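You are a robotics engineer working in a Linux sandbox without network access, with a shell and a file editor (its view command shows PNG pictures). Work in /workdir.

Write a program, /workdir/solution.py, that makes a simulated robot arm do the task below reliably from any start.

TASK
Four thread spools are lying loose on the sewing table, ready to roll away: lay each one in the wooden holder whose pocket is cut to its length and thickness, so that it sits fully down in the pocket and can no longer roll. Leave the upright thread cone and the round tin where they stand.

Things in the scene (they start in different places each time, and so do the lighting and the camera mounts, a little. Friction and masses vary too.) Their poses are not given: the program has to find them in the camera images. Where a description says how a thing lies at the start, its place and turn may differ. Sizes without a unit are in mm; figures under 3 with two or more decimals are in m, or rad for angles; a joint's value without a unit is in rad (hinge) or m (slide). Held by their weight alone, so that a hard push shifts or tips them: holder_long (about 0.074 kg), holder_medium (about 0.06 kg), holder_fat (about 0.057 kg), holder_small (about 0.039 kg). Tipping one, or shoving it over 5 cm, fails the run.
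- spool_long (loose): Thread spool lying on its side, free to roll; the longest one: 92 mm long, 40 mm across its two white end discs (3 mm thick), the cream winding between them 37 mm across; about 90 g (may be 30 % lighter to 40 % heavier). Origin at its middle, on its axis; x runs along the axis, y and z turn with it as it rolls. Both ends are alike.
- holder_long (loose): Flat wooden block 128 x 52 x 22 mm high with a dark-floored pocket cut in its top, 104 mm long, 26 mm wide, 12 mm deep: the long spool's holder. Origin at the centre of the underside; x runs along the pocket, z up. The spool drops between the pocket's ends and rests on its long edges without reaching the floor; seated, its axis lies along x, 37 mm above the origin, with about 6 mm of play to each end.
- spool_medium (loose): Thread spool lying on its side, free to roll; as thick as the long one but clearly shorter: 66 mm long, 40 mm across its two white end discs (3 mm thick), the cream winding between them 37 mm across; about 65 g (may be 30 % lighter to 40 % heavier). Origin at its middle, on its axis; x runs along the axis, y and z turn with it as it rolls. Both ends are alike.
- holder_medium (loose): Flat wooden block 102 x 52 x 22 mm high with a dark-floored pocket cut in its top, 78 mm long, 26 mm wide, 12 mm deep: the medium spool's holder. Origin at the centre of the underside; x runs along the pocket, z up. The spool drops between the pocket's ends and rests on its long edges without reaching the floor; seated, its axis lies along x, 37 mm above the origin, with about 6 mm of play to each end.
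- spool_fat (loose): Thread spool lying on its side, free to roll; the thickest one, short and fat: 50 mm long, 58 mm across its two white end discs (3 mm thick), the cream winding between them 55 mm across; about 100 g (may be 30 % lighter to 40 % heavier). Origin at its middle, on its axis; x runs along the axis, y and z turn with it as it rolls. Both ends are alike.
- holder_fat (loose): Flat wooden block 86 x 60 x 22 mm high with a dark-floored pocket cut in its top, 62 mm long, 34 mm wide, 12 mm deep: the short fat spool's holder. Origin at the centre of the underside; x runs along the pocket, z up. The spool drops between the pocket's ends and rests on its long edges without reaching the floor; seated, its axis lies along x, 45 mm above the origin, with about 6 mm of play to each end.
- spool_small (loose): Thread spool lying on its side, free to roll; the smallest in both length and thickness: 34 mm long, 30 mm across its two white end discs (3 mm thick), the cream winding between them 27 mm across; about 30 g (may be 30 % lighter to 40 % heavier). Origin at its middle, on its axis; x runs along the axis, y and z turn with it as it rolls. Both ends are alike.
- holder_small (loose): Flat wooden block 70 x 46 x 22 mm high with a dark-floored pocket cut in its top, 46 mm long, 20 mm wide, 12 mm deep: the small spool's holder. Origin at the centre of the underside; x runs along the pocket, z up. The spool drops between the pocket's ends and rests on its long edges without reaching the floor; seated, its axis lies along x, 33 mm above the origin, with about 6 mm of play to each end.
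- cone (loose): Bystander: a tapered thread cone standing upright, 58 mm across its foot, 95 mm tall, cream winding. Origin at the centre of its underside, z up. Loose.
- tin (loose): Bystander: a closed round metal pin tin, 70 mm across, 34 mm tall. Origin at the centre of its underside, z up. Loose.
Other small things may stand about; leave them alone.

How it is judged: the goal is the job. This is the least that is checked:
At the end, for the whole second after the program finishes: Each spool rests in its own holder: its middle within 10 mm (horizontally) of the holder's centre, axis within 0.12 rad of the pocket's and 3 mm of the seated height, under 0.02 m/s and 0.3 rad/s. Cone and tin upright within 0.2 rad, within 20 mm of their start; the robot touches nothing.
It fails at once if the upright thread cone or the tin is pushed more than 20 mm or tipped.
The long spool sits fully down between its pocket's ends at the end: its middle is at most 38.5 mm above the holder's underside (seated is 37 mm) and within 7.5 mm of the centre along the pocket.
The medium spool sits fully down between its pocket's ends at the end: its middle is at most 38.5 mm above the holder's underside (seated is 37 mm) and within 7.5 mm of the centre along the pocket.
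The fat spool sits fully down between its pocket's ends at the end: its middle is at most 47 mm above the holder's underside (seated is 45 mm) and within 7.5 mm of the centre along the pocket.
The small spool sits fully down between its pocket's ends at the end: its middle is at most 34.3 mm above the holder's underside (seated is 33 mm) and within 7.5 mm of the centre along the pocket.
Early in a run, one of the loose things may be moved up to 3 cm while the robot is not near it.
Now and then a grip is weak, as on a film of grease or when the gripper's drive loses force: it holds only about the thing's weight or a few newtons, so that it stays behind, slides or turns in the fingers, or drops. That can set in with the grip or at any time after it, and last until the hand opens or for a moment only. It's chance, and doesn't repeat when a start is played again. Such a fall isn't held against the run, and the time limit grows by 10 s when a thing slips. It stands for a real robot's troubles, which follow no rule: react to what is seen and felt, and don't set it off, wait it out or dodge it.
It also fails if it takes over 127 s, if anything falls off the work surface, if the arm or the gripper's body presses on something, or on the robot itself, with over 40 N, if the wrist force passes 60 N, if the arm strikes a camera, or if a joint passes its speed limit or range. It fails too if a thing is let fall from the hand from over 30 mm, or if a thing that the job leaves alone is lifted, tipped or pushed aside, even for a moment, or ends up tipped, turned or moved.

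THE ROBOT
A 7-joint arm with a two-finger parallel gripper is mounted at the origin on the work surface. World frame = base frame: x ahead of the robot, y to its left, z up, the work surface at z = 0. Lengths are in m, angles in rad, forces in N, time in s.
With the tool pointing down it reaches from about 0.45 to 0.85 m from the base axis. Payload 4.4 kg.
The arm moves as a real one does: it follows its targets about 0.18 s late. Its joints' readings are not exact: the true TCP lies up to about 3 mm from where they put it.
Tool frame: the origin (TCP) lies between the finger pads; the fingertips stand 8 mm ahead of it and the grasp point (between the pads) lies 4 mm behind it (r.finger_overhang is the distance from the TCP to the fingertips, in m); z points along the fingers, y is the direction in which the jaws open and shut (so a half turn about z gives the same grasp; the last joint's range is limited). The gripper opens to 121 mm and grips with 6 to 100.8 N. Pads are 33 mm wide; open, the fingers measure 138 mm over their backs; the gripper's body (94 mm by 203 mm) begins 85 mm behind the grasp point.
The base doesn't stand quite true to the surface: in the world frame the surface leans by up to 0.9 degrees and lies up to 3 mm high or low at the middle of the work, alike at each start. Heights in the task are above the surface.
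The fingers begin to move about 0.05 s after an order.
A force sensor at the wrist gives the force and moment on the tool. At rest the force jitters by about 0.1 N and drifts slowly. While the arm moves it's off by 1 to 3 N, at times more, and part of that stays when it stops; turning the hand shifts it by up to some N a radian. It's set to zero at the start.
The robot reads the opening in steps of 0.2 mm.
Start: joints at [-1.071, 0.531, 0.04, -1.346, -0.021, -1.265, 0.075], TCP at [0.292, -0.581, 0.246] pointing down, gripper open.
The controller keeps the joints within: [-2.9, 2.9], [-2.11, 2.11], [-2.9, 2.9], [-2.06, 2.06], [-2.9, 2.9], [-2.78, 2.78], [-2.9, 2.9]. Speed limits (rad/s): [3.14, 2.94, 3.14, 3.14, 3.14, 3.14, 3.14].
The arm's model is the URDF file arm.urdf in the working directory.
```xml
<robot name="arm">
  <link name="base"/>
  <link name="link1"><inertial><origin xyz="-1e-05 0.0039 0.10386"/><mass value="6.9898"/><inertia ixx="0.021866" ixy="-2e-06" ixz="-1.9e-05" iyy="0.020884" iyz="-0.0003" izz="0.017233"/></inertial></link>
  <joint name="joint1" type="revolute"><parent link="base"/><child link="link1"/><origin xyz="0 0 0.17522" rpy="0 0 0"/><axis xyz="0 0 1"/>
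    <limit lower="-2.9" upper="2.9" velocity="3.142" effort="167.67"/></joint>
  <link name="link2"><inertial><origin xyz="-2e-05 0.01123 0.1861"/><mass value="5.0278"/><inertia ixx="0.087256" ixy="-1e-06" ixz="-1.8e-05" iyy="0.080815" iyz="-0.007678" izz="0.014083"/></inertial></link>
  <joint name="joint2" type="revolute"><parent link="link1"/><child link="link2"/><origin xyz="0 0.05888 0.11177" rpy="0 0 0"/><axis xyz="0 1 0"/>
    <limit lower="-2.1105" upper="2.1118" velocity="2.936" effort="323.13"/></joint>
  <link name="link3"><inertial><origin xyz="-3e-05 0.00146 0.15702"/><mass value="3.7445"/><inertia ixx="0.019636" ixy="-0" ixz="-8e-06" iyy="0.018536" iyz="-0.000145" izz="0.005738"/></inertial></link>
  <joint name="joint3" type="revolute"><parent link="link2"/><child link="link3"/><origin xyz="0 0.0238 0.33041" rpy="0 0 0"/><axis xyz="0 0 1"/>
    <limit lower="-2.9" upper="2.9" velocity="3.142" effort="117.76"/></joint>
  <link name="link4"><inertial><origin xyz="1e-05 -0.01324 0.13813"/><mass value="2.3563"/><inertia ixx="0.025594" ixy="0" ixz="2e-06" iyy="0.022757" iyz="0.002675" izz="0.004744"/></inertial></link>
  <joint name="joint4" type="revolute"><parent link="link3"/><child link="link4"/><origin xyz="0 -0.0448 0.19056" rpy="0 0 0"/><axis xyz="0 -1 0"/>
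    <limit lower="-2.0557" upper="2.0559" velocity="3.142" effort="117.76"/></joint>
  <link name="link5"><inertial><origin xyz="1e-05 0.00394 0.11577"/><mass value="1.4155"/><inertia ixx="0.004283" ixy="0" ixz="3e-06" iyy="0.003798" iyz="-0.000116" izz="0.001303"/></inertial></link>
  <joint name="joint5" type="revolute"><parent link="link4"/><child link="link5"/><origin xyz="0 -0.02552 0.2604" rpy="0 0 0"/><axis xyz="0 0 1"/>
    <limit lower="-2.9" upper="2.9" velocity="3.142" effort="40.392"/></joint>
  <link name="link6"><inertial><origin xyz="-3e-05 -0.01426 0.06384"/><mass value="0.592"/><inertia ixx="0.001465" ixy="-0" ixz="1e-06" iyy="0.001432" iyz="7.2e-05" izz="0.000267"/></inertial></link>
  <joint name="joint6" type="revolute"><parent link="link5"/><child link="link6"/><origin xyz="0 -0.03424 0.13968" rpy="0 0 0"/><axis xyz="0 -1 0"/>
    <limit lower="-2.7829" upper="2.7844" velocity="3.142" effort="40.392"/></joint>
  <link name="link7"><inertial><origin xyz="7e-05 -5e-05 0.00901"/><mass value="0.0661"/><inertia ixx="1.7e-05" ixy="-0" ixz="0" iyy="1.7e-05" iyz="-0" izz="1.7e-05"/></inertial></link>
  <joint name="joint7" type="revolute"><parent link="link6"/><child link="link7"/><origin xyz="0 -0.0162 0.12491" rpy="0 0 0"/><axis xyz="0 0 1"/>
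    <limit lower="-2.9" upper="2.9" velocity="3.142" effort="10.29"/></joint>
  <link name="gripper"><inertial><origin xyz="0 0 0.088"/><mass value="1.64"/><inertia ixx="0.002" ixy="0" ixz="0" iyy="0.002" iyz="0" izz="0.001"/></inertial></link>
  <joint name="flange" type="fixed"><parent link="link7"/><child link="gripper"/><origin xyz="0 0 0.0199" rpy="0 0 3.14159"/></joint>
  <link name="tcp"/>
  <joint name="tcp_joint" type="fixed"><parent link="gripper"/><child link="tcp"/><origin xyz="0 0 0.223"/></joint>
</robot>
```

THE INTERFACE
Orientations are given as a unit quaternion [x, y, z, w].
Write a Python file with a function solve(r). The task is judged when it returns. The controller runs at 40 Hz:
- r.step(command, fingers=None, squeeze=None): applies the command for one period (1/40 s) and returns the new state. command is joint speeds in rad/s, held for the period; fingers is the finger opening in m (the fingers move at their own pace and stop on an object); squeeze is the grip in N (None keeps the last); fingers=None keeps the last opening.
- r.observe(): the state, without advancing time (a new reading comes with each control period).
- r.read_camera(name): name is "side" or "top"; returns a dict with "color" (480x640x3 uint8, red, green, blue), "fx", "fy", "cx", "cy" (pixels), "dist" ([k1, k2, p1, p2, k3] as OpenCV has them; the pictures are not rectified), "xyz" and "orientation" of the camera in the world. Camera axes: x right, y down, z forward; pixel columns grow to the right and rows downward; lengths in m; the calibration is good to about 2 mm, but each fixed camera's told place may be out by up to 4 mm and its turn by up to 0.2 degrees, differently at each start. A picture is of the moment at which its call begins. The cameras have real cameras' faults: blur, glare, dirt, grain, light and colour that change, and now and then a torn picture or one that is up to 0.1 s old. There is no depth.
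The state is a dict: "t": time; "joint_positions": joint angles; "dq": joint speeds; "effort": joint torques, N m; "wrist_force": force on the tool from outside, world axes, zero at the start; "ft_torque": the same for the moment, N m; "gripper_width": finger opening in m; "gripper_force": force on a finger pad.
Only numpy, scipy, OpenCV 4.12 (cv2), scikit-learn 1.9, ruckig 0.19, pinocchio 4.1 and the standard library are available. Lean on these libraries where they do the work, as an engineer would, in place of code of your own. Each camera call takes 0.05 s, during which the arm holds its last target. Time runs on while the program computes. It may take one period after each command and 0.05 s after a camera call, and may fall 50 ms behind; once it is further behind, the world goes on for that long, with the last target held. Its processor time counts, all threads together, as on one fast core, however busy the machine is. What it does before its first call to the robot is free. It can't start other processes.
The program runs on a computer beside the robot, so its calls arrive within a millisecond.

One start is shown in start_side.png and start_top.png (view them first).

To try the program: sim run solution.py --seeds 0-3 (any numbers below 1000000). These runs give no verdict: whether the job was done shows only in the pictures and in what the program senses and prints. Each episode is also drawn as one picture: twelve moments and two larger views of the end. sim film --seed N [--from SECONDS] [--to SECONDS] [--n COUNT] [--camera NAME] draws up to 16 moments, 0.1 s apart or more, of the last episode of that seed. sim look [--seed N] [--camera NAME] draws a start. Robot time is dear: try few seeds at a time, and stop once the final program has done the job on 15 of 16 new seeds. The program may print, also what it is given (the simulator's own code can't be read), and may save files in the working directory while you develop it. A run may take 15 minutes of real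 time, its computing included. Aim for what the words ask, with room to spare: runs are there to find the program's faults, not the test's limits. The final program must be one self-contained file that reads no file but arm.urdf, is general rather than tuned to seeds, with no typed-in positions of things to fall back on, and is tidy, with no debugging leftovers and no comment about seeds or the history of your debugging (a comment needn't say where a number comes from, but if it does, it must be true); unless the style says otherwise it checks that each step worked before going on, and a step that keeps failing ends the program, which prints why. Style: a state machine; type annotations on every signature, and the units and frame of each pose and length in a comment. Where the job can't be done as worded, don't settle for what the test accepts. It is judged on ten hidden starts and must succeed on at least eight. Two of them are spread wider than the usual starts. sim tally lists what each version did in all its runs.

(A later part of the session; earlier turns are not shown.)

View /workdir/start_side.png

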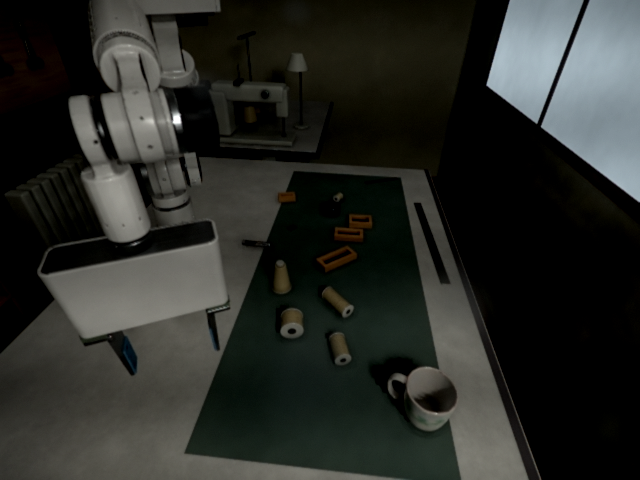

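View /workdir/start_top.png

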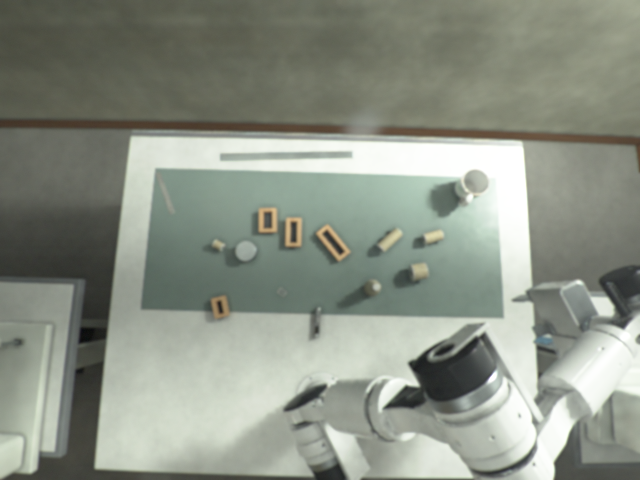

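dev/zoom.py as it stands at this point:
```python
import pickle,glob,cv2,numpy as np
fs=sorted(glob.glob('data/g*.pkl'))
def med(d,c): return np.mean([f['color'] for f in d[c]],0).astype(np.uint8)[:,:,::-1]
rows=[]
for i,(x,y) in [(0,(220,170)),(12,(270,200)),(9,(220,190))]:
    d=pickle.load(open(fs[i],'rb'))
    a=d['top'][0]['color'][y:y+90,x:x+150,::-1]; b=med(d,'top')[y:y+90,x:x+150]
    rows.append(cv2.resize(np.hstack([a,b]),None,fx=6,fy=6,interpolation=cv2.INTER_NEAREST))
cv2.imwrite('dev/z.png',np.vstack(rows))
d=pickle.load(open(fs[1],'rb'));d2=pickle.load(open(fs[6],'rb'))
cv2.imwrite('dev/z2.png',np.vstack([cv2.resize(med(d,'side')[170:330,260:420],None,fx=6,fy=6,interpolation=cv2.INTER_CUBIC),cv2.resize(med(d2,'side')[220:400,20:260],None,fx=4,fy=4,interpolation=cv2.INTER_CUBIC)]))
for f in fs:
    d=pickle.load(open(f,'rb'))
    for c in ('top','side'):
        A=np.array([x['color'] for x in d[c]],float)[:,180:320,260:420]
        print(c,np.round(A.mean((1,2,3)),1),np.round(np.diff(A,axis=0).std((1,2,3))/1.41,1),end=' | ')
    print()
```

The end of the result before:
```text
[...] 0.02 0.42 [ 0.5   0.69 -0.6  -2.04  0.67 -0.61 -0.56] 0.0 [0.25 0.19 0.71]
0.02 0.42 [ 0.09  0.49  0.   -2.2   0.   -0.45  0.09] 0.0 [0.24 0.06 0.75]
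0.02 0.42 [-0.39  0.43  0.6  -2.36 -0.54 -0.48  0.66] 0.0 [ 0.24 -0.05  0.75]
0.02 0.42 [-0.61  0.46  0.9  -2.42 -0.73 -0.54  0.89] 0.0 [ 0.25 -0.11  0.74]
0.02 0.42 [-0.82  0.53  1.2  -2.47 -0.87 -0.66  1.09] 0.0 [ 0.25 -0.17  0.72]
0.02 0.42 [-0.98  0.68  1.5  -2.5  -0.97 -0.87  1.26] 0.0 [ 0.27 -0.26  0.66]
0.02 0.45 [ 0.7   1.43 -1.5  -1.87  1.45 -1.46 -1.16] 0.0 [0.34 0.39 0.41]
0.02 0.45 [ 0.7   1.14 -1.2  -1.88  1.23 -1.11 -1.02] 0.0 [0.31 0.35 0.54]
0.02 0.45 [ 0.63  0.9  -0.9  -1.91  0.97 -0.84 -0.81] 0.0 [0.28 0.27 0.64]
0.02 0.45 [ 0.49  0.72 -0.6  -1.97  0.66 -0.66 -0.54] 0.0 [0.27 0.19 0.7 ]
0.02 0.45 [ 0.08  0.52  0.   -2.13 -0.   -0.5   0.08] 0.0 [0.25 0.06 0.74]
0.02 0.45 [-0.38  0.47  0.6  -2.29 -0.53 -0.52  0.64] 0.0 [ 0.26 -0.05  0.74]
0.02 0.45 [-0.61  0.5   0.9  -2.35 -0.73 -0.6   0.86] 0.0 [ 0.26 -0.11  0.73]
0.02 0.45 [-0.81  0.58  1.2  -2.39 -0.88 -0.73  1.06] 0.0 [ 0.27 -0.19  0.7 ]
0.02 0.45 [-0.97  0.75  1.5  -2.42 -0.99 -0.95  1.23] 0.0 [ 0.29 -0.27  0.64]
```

```bash
cd /workdir; cat > dev/exp1.py <<'E'
import numpy as np, pinocchio as pin, ruckig, pickle, time
m=pin.buildModelFromUrdf('arm.urdf');d=m.createData();f=m.getFrameId('tcp')
def fk(q):
    pin.framesForwardKinematics(m,d,q);return d.oMf[f].copy()
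def ik(c,q):
    az,rad,z,yaw,sw=c;q=q.copy();q[2]=sw;a=az+yaw
    T=pin.SE3(np.array([[np.cos(a),np.sin(a),0],[np.sin(a),-np.cos(a),0],[0,0,-1]]),np.array([rad*np.cos(az),rad*np.sin(az),z]))
    for i in range(4):
        e=pin.log6(fk(q).actInv(T)).vector;J=pin.computeFrameJacobian(m,d,q,f,pin.LOCAL);J[:,2]=0
        q+=J.T@np.linalg.solve(J@J.T+1e-6*np.eye(6),e)
    return q
def solve(r):
    s=r.observe();q=s['joint_positions'].copy();T=fk(q);az=np.arctan2(T.translation[1],T.translation[0])
    c=np.array([az,np.hypot(*T.translation[:2]),T.translation[2],np.arctan2(T.rotation[1,0],T.rotation[0,0])-az,q[2]])
    log=[];ims=[]
    def step(cn,**k):
        nonlocal q,c,s
        qn=ik(cn,q);s=r.step((qn-q)*40,**k);q=qn;c=np.array(cn)
        log.append(np.r_[s['t'],fk(q).translation,fk(s['joint_positions']).translation,s['wrist_force'],s['gripper_width'],s['gripper_force'],q-s['joint_positions']])
    def move(g):
        o=ruckig.Ruckig(5,.025);i=ruckig.InputParameter(5);u=ruckig.OutputParameter(5)
        i.current_position=list(c);i.target_position=list(g);i.max_velocity=[1.2,.4,.35,1.5,1];i.max_acceleration=[2.5,1.2,1.2,4,3];i.max_jerk=[15,8,8,25,20];i.synchronization=ruckig.Synchronization.Phase
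        while True:
            res=o.update(i,u);step(u.new_position);u.pass_to_input(i)
            if res!=ruckig.Result.Working:break
    def wait(n,**k):
        for _ in range(n):step(c,**k)
    for k in range(40):
        ims.append((r.observe()['t'],r.read_camera('top')['color'][140:360,140:520].copy()));wait(14)
    log.clear()
    wait(40,fingers=0.03,squeeze=25);wait(20,fingers=0.0);wait(20,fingers=0.03)
    shots=[]
    for x,y,sw in [(.42,-.52,0),(.55,-.47,0),(.76,-.1,0),(.7,.45,0),(.4,.55,0)]:
        a=np.arctan2(y,x);R=np.hypot(x,y)
        move([a,R,.16,0,sw]);move([a,R,.03,0,sw]);wait(12)
        shots.append([r.read_camera(n)['color'] for n in('top','side')])
        f0=s['wrist_force'].copy()
        while (s['wrist_force']-f0)[2]<3 and c[2]>-.01: step(c-[0,0,.015/40,0,0])
        print(x,y,'touch',fk(s['joint_positions']).translation.round(4),c[2],s['wrist_force']-f0)
        wait(6);print(s['wrist_force']-f0,fk(s['joint_positions']).translation.round(4))
        move([a,R,.16,0,sw])
    move([1.1,.6,.2,0,-.5]);wait(12);shots.append([r.read_camera(n)['color'] for n in('top','side')])
    pickle.dump((np.array(log),ims,shots),open('/workdir/data/e%d.pkl'%time.time_ns(),'wb'))
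E
sim run dev/exp1.py --seeds 0-1; sim run dev/exp1.py --seeds 4; ls pics data/e*
```

```text
seed 0: ran (45.6 s)
  peaks (forces smoothed over 0.04 s; joint_speed as a share of its limit): {'wrist_N': 26.36, 'joint_speed': 0.39}
  printed:
    0.42 -0.52 touch [ 0.42   -0.52    0.0092] 0.006374999999999999 [-1.44299035  3.80879634 16.5699982 ]
    [-2.8036054   6.13779086 23.05294056] [ 0.42   -0.5201  0.0092]
    0.55 -0.47 touch [ 0.5499 -0.4701  0.0096] 0.006749999999999999 [-2.27780303  2.94129678 13.68796189]
    [-3.41944517  4.83782915 19.0813738 ] [ 0.5499 -0.4701  0.0095]
    0.76 -0.1 touch [ 0.76   -0.1002  0.0087] 0.005999999999999998 [-1.93653604  1.36439015 11.61798939]
    [-4.74078482  2.05799336 17.04160143] [ 0.76   -0.1002  0.0087]
    0.7 0.45 touch [0.7001 0.4499 0.0055] 0.0026249999999999416 [-3.05565894 -1.15435882  9.69359514]
    [-4.9680396  -1.72686054 14.12498718] [0.7001 0.4499 0.0055]
    0.4 0.55 touch [0.4002 0.5499 0.0036] 0.0007499999999999975 [-3.24846358 -2.00884941 15.8840717 ]
    [-5.27416249 -2.86120463 22.96653596] [0.4002 0.5499 0.0035]
seed 1: ran (45.6 s)
  peaks (forces smoothed over 0.04 s; joint_speed as a share of its limit): {'wrist_N': 26.34, 'joint_speed': 0.39}
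  printed:
    0.42 -0.52 touch [ 0.42   -0.52    0.0092] 0.006374999999999999 [-1.63406092  3.77988411 16.84079963]
    [-2.73290946  5.99552525 23.64465788] [ 0.42   -0.52    0.0092]
    0.55 -0.47 touch [ 0.55   -0.4701  0.0096] 0.006749999999999999 [-2.03557112  3.36549534 13.77708309]
    [-3.38127332  4.89751327 19.19253723] [ 0.55   -0.4701  0.0095]
    0.76 -0.1 touch [ 0.76   -0.1001  0.0087] 0.005999999999999998 [-2.1842543   1.51983072 11.54658213]
    [-5.00875378  2.07120499 16.70038396] [ 0.76   -0.1002  0.0087]
    0.7 0.45 touch [0.7001 0.4499 0.0055] 0.0026249999999999416 [-2.91011482 -1.04113314  9.79883569]
    [-4.73873966 -1.68124545 14.22083222] [0.7001 0.4499 0.0055]
    0.4 0.55 touch [0.4002 0.5499 0.0036] 0.0007499999999999975 [-3.21788892 -2.17897466 15.8666662 ]
    [-5.51833084 -3.07205142 23.0104554 ] [0.4002 0.5499 0.0035]
seed 0 drawn, picture: /workdir/pics/film_18_0.png
seed 1 drawn, picture: /workdir/pics/film_18_1.png
2 run
seed 4: ran (45.6 s)
  peaks (forces smoothed over 0.04 s; joint_speed as a share of its limit): {'wrist_N': 26.36, 'joint_speed': 0.39}
  printed:
    0.42 -0.52 touch [ 0.42   -0.52    0.0092] 0.006374999999999999 [-1.78781437  3.52891258 16.64380411]
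    [-2.96431564  5.85621186 23.39659391] [ 0.42   -0.52    0.0092]
    0.55 -0.47 touch [ 0.55   -0.4701  0.0096] 0.006749999999999999 [-1.91649683  3.29075962 13.84555328]
    [-3.27466552  5.01822659 19.13306629] [ 0.55   -0.4701  0.0095]
    0.76 -0.1 touch [ 0.76   -0.1001  0.0087] 0.005999999999999998 [-2.02916627  1.52430872 11.70403049]
    [-4.8263793   2.31773957 16.66520735] [ 0.76   -0.1001  0.0087]
    0.7 0.45 touch [0.7001 0.4499 0.0055] 0.0026249999999999416 [-2.82142288 -1.02178324  9.90602795]
    [-4.74306447 -1.60619428 14.18263426] [0.7001 0.4499 0.0055]
    0.4 0.55 touch [0.4001 0.5499 0.0036] 0.0007499999999999975 [-3.0027558  -1.99865096 16.12396502]
    [-5.23650232 -3.06082147 23.11929394] [0.4002 0.5499 0.0036]
seed 4 drawn, picture: /workdir/pics/film_19_4.png
1 run
data/e1799218754427550940.pkl
data/e1799218755278029060.pkl
data/e1799218798938691147.pkl

pics:
film_18_0.png
film_18_1.png
film_19_4.png
look_1.png
```

```bash
cd /workdir; cat > dev/a1.py <<'E'
import pickle,glob,numpy as np,cv2
np.set_printoptions(linewidth=200,suppress=True,precision=4)
for f in sorted(glob.glob('data/e*.pkl')):
    L,ims,shots=pickle.load(open(f,'rb'))
    g=[cv2.GaussianBlur(np.log(i[1][...,0]+8.)-np.log(i[1][...,2]+8.),(0,0),1.5)[:170] for i in ims]
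    print([(round(ims[k][0],1),round(np.abs(g[k]-g[k-1]-np.median(g[k]-g[k-1])).max(),2)) for k in range(1,len(g)) if np.abs(g[k]-g[k-1]-np.median(g[k]-g[k-1])).max()>.1])
print(L[:60:2,10])
k=np.argmax(L[:,9]>8)
print(L[k-60:k+14][:,[0,3,6,7,8,9]][::2]);print(L[k-4:k+3][:,[0,3,6,7,8,9]])
print(L[::12][:,[0,1,2,3,4,5,6,7,8,9]][:40])
L,ims,shots=pickle.load(open(sorted(glob.glob('data/e*.pkl'))[1],'rb'))
cv2.imwrite('dev/z.png',np.vstack([np.hstack([s[0] for s in shots[:3]]),np.hstack([s[1] for s in shots[:3]]),np.hstack([s[0] for s in shots[3:]]),np.hstack([s[1] for s in shots[3:]])])[:,:,::-1])
E
python dev/a1.py
```

View /workdir/dev/z.png

```text
[]
[]
[]
[0.1212 0.1199 0.1144 0.1071 0.0992 0.091  0.0829 0.0747 0.0665 0.0581 0.0499 0.0418 0.0345 0.0316 0.0306 0.0302 0.03   0.03   0.03   0.03   0.03   0.0288 0.0234 0.0161 0.0082 0.0027 0.0009 0.0005
 0.0005 0.0005]
[[20.1     0.0289  0.0309  0.0291 -0.0242  0.0365]
 [20.15    0.0281  0.0305  0.0316 -0.0035  0.296 ]
 [20.2     0.0274  0.03    0.14   -0.1239  0.3631]
 [20.25    0.0266  0.0294  0.0666 -0.0549  0.3501]
 [20.3     0.0259  0.0286  0.0355 -0.2983  0.2416]
 [20.35    0.0251  0.0278 -0.0324 -0.1568  0.2931]
 [20.4     0.0244  0.027   0.3105 -0.0675  0.0945]
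 [20.45    0.0236  0.0262  0.2176 -0.0291  0.2638]
 [20.5     0.0229  0.0255  0.0361 -0.2105  0.3447]
 [20.55    0.0221  0.0247  0.1199 -0.2865  0.1843]
 [20.6     0.0214  0.024   0.1597 -0.1915  0.1722]
 [20.65    0.0206  0.0232  0.0111 -0.0624  0.2048]
 [20.7     0.0199  0.0225  0.07   -0.1224  0.0821]
 [20.75    0.0191  0.0217  0.0315 -0.127   0.0621]
 [20.8     0.0184  0.021  -0.0562 -0.3527  0.2423]
 [20.85    0.0176  0.0202 -0.0373 -0.308   0.2516]
 [20.9     0.0169  0.0195 -0.0162 -0.2651  0.1948]
 [20.95    0.0161  0.0187 -0.1465 -0.0136  0.1391]
 [21.      0.0154  0.018  -0.0847 -0.0788  0.144 ]
 [21.05    0.0146  0.0172 -0.0514 -0.1385  0.045 ]
 [21.1     0.0139  0.0165 -0.2018 -0.0016  0.3126]
 [21.15    0.0131  0.0157 -0.2058 -0.1069  0.469 ]
 [21.2     0.0124  0.015  -0.0312 -0.0837  0.1577]
 [21.25    0.0116  0.0142 -0.1338 -0.1072  0.3249]
 [21.3     0.0109  0.0135  0.0172 -0.1157  0.2661]
 [21.35    0.0101  0.0127  0.0771 -0.0934  0.156 ]
 [21.4     0.0094  0.012  -0.0098 -0.1654  0.0762]
 [21.45    0.0086  0.0112  0.1292 -0.1026  0.1573]
 [21.5     0.0079  0.0105 -0.1327  0.0431  0.2244]
 [21.55    0.0071  0.0097 -0.1068  0.0018  0.1809]
 [21.6     0.0064  0.0092 -1.7461  3.5428 16.861 ]
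 [21.65    0.0064  0.0092 -1.9405  4.405  22.9351]
 [21.7     0.0064  0.0092 -2.4866  5.1082 22.9726]
 [21.75    0.0064  0.0092 -2.9226  5.8701 23.6138]
 [21.8     0.0065  0.0091 -3.1096  6.3831 25.2963]
 [21.85    0.0077  0.0091 -3.3011  6.5462 25.7965]
 [21.9     0.0109  0.0091 -3.1261  6.523  25.7012]]
[[21.5     0.0079  0.0105 -0.1327  0.0431  0.2244]
 [21.525   0.0075  0.0101 -0.017  -0.0036  0.1345]
 [21.55    0.0071  0.0097 -0.1068  0.0018  0.1809]
 [21.575   0.0067  0.0093 -0.258  -0.1186  0.6976]
 [21.6     0.0064  0.0092 -1.7461  3.5428 16.861 ]
 [21.625   0.0064  0.0092 -1.7437  4.5112 22.5387]
 [21.65    0.0064  0.0092 -1.9405  4.405  22.9351]]
[[16.025   0.292  -0.5807  0.2465  0.292  -0.5807  0.2465 -0.163  -0.1161  0.1116]
 [16.325   0.292  -0.5807  0.2465  0.292  -0.5807  0.2465 -0.1424 -0.0268  0.0914]
 [16.625   0.292  -0.5807  0.2465  0.292  -0.5807  0.2465 -0.0792 -0.0937  0.1383]
 [16.925   0.292  -0.5807  0.2465  0.292  -0.5807  0.2465 -0.1339 -0.0024  0.1262]
 [17.225   0.292  -0.5807  0.2465  0.292  -0.5807  0.2465 -0.1538 -0.038  -0.0163]
 [17.525   0.292  -0.5807  0.2465  0.292  -0.5807  0.2465 -0.0931 -0.0174  0.0383]
 [17.825   0.292  -0.5807  0.2465  0.292  -0.5807  0.2465 -0.0613  0.0095  0.1901]
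 [18.125   0.2951 -0.5796  0.2445  0.292  -0.5807  0.2465 -0.0063  0.0215  0.0647]
 [18.425   0.3696 -0.548   0.1948  0.3204 -0.5716  0.2288 -2.0208 -1.0257  1.5153]
 [18.725   0.4198 -0.5201  0.1601  0.4014 -0.5309  0.1738  2.3465  0.5031 -1.1123]
 [19.025   0.42   -0.52    0.1405  0.4189 -0.5215  0.1592  0.1373  0.0063  1.4201]
 [19.325   0.42   -0.52    0.0552  0.4194 -0.5222  0.1047  0.6367 -1.0827  1.3188]
 [19.625   0.42   -0.52    0.03    0.4179 -0.5204  0.0383  0.2666 -0.0156 -1.0641]
 [19.925   0.42   -0.52    0.03    0.42   -0.5209  0.0318  0.0418  0.0139  0.2172]
 [20.325   0.42   -0.52    0.0255  0.4198 -0.5203  0.0282  0.1699 -0.2525  0.1526]
 [20.625   0.42   -0.52    0.021   0.4197 -0.5202  0.0236  0.1352 -0.1509  0.2009]
 [20.925   0.42   -0.52    0.0165  0.4199 -0.5201  0.0191 -0.048  -0.2648  0.1093]
 [21.225   0.42   -0.52    0.012   0.42   -0.52    0.0146  0.1028 -0.0988  0.2157]
 [21.525   0.42   -0.52    0.0075  0.42   -0.52    0.0101 -0.017  -0.0036  0.1345]
 [21.825   0.42   -0.52    0.0069  0.42   -0.52    0.0091 -3.1711  6.4631 25.7065]
 [22.125   0.42   -0.52    0.0607  0.4186 -0.5183  0.0194 -0.4079  0.2561 -2.559 ]
 [22.425   0.42   -0.52    0.1486  0.4205 -0.5204  0.103   0.5091  0.2783  0.4774]
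 [22.725   0.4207 -0.5198  0.16    0.4206 -0.5205  0.1556  0.0055 -0.1337  1.1861]
 [23.025   0.488  -0.4978  0.16    0.4405 -0.5147  0.1603 -1.9258 -0.4902  0.3149]
 [23.325   0.5496 -0.4702  0.16    0.5252 -0.4819  0.1589  2.0589  0.7318 -0.4888]
 [23.625   0.55   -0.47    0.1454  0.5489 -0.4698  0.1585 -0.4472  0.328   0.5586]
 [23.925   0.55   -0.47    0.0615  0.5502 -0.4715  0.1115  0.3688 -1.1572  0.0343]
 [24.225   0.55   -0.47    0.03    0.5484 -0.4701  0.0407  0.0738  0.1286 -1.6357]
 [24.525   0.55   -0.47    0.03    0.5503 -0.4706  0.0319  0.0789 -0.1715  0.1565]
 [24.925   0.55   -0.47    0.0259  0.5501 -0.4702  0.0286  0.0729 -0.386   0.0763]
 [25.225   0.55   -0.47    0.0214  0.5499 -0.4701  0.0239  0.2889 -0.1857  0.0743]
 [25.525   0.55   -0.47    0.0169  0.55   -0.4701  0.0195  0.0855 -0.4868  0.1246]
 [25.825   0.55   -0.47    0.0124  0.55   -0.4701  0.015   0.3427 -0.308   0.0684]
 [26.125   0.55   -0.47    0.0079  0.55   -0.4701  0.0105  0.132  -0.1441  0.2935]
 [26.425   0.55   -0.47    0.0073  0.55   -0.4701  0.0095 -3.5084  5.3852 21.0646]
 [26.725   0.55   -0.47    0.0611  0.5482 -0.4688  0.0197 -0.0221 -0.0675 -2.2343]
 [27.025   0.55   -0.47    0.1487  0.5505 -0.4705  0.1036  0.1227 -0.2795  0.9006]
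 [27.325   0.5506 -0.4695  0.16    0.5505 -0.4705  0.1558  0.4296  0.0256  0.9806]
 [27.625   0.6047 -0.4118  0.16    0.5644 -0.456   0.1599 -2.1334 -3.4847  0.2449]
 [27.925   0.7153 -0.2342  0.16    0.6556 -0.3447  0.1602  0.959  -1.7388  1.2403]]
```

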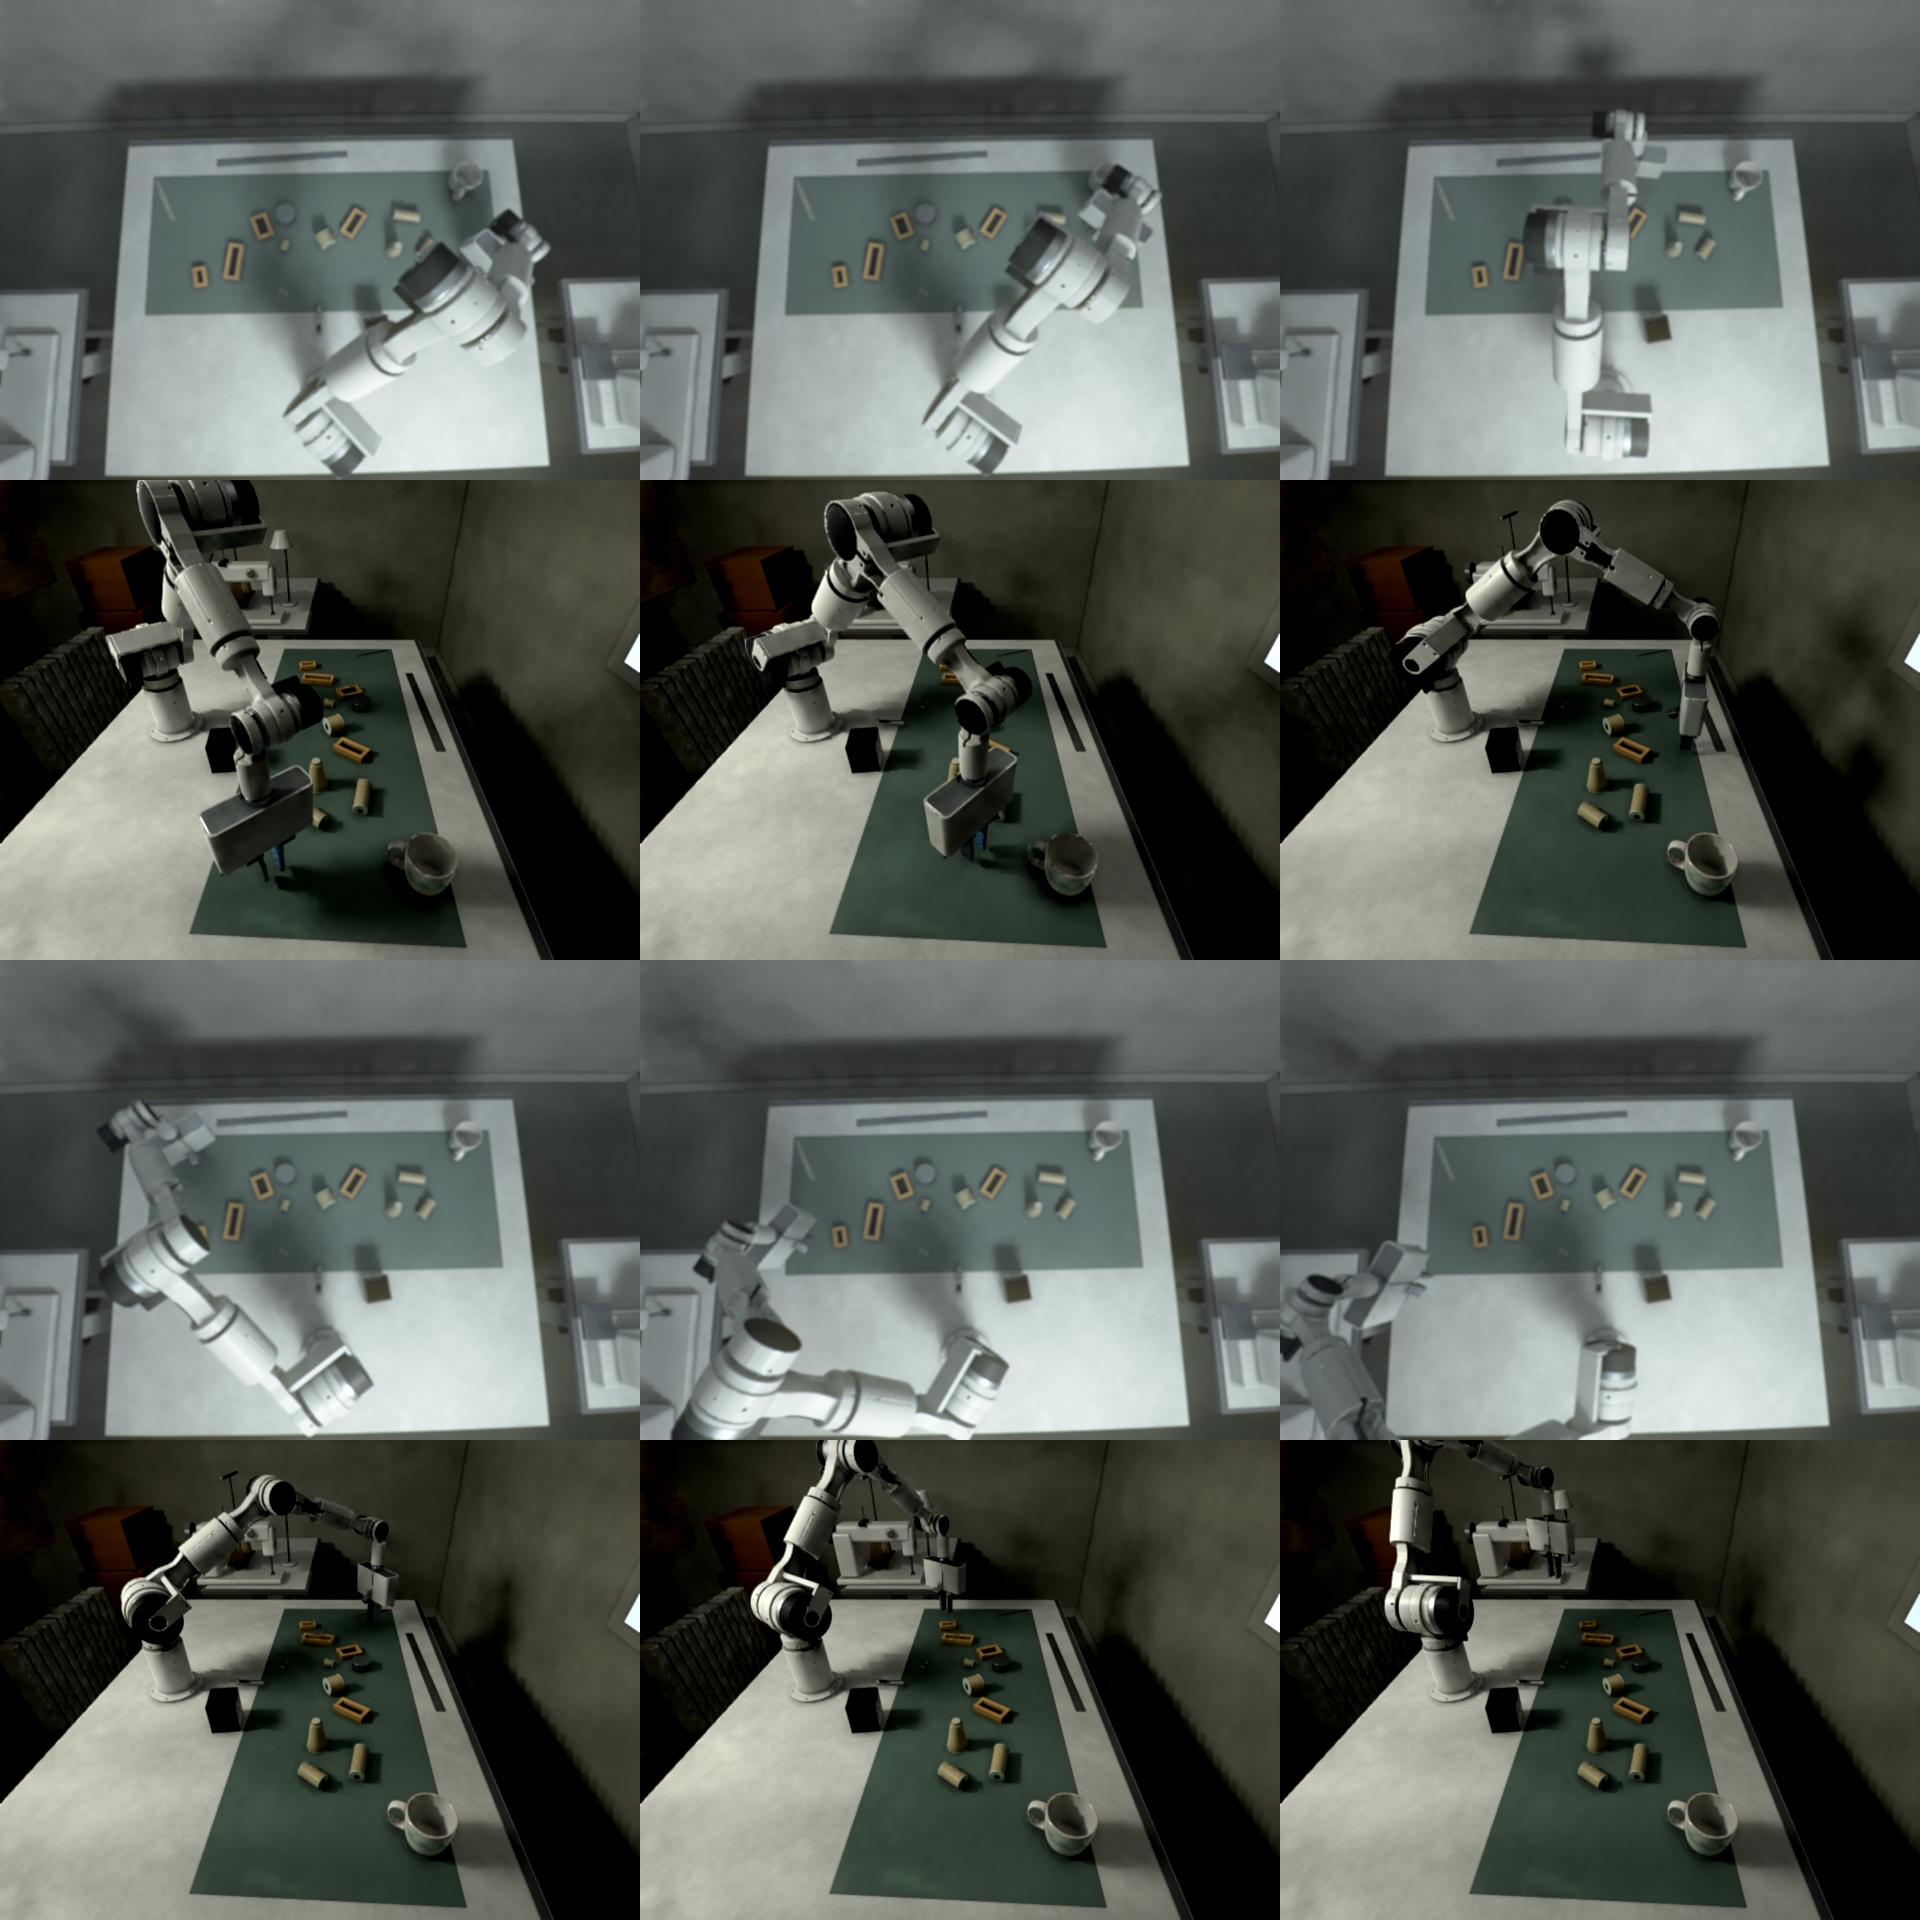

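```bash
cd /workdir; cat > dev/a2.py <<'E'
__name__='x';DEBUG=0
exec(open('dev/t1.py').read())
d=pickle.load(open(fs[6],'rb'));top,side=views(d)
m=pin.buildModelFromUrdf('arm.urdf');dd=m.createData();pin.framesForwardKinematics(m,dd,d['s']['joint_positions']);T=dd.oMf[m.getFrameId('tcp')]
S=5;im=cv2.resize(side.image[210:400,20:260,::-1].astype('uint8'),None,fx=S,fy=S,interpolation=cv2.INTER_CUBIC)
def box(x,y,z,col):
    P=np.array(list(itertools.product(x,y,z)));p=(side.camera.project(P@T.rotation.T+T.translation)-[20,210]+.5)*S
    for i,j in itertools.combinations(range(8),2):
        if bin(i^j).count('1')==1: cv2.line(im,tuple(p[i].astype(int)),tuple(p[j].astype(int)),col,1)
box((-.047,.047),(-.1015,.1015),(-.089,-.17),(0,0,255))
for s in(-1,1):
    box((-.0165,.0165),(s*.0606,s*.069),(.008,-.08),(0,255,0))
    box((-.02,.02),(s*.0606,s*.105),(-.078,-.089),(255,0,0))
ims=[im]
im=cv2.resize(side.image[340:460,360:480,::-1].astype('uint8'),None,fx=S,fy=S,interpolation=cv2.INTER_CUBIC)
cv2.imwrite('dev/z.png',ims[0])
cv2.imwrite('dev/z2.png',np.hstack([im,cv2.resize(top.image[120:240,410:530,::-1].astype('uint8'),None,fx=S,fy=S,interpolation=cv2.INTER_CUBIC)]))
print(top.camera,side.camera)
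E
python dev/a2.py
```

View /workdir/dev/z.png

View /workdir/dev/z2.png

```text
Camera(name='top', focal=array([334., 334.]), centre=array([323.21428571, 246.92857143]), dist=array([-0.0299,  0.    ,  0.    ,  0.    ,  0.    ]), rotation=array([[ 0.01184927, -0.98968001,  0.14280434],
       [-0.99990251, -0.01278246, -0.00561911],
       [ 0.00738651, -0.14272384, -0.98973499]]), position=array([ 0.34261512, -0.00222189,  1.1916324 ])) Camera(name='side', focal=array([346.98, 346.98]), centre=array([322.05333333, 235.42      ]), dist=array([0., 0., 0., 0., 0.]), rotation=array([[ 0.9943003 ,  0.0829993 , -0.06691805],
       [ 0.1023602 , -0.56759772,  0.81691812],
       [ 0.02982111, -0.81911168, -0.57285841]]), position=array([ 0.56491484, -0.93352402,  0.71968879]))
```

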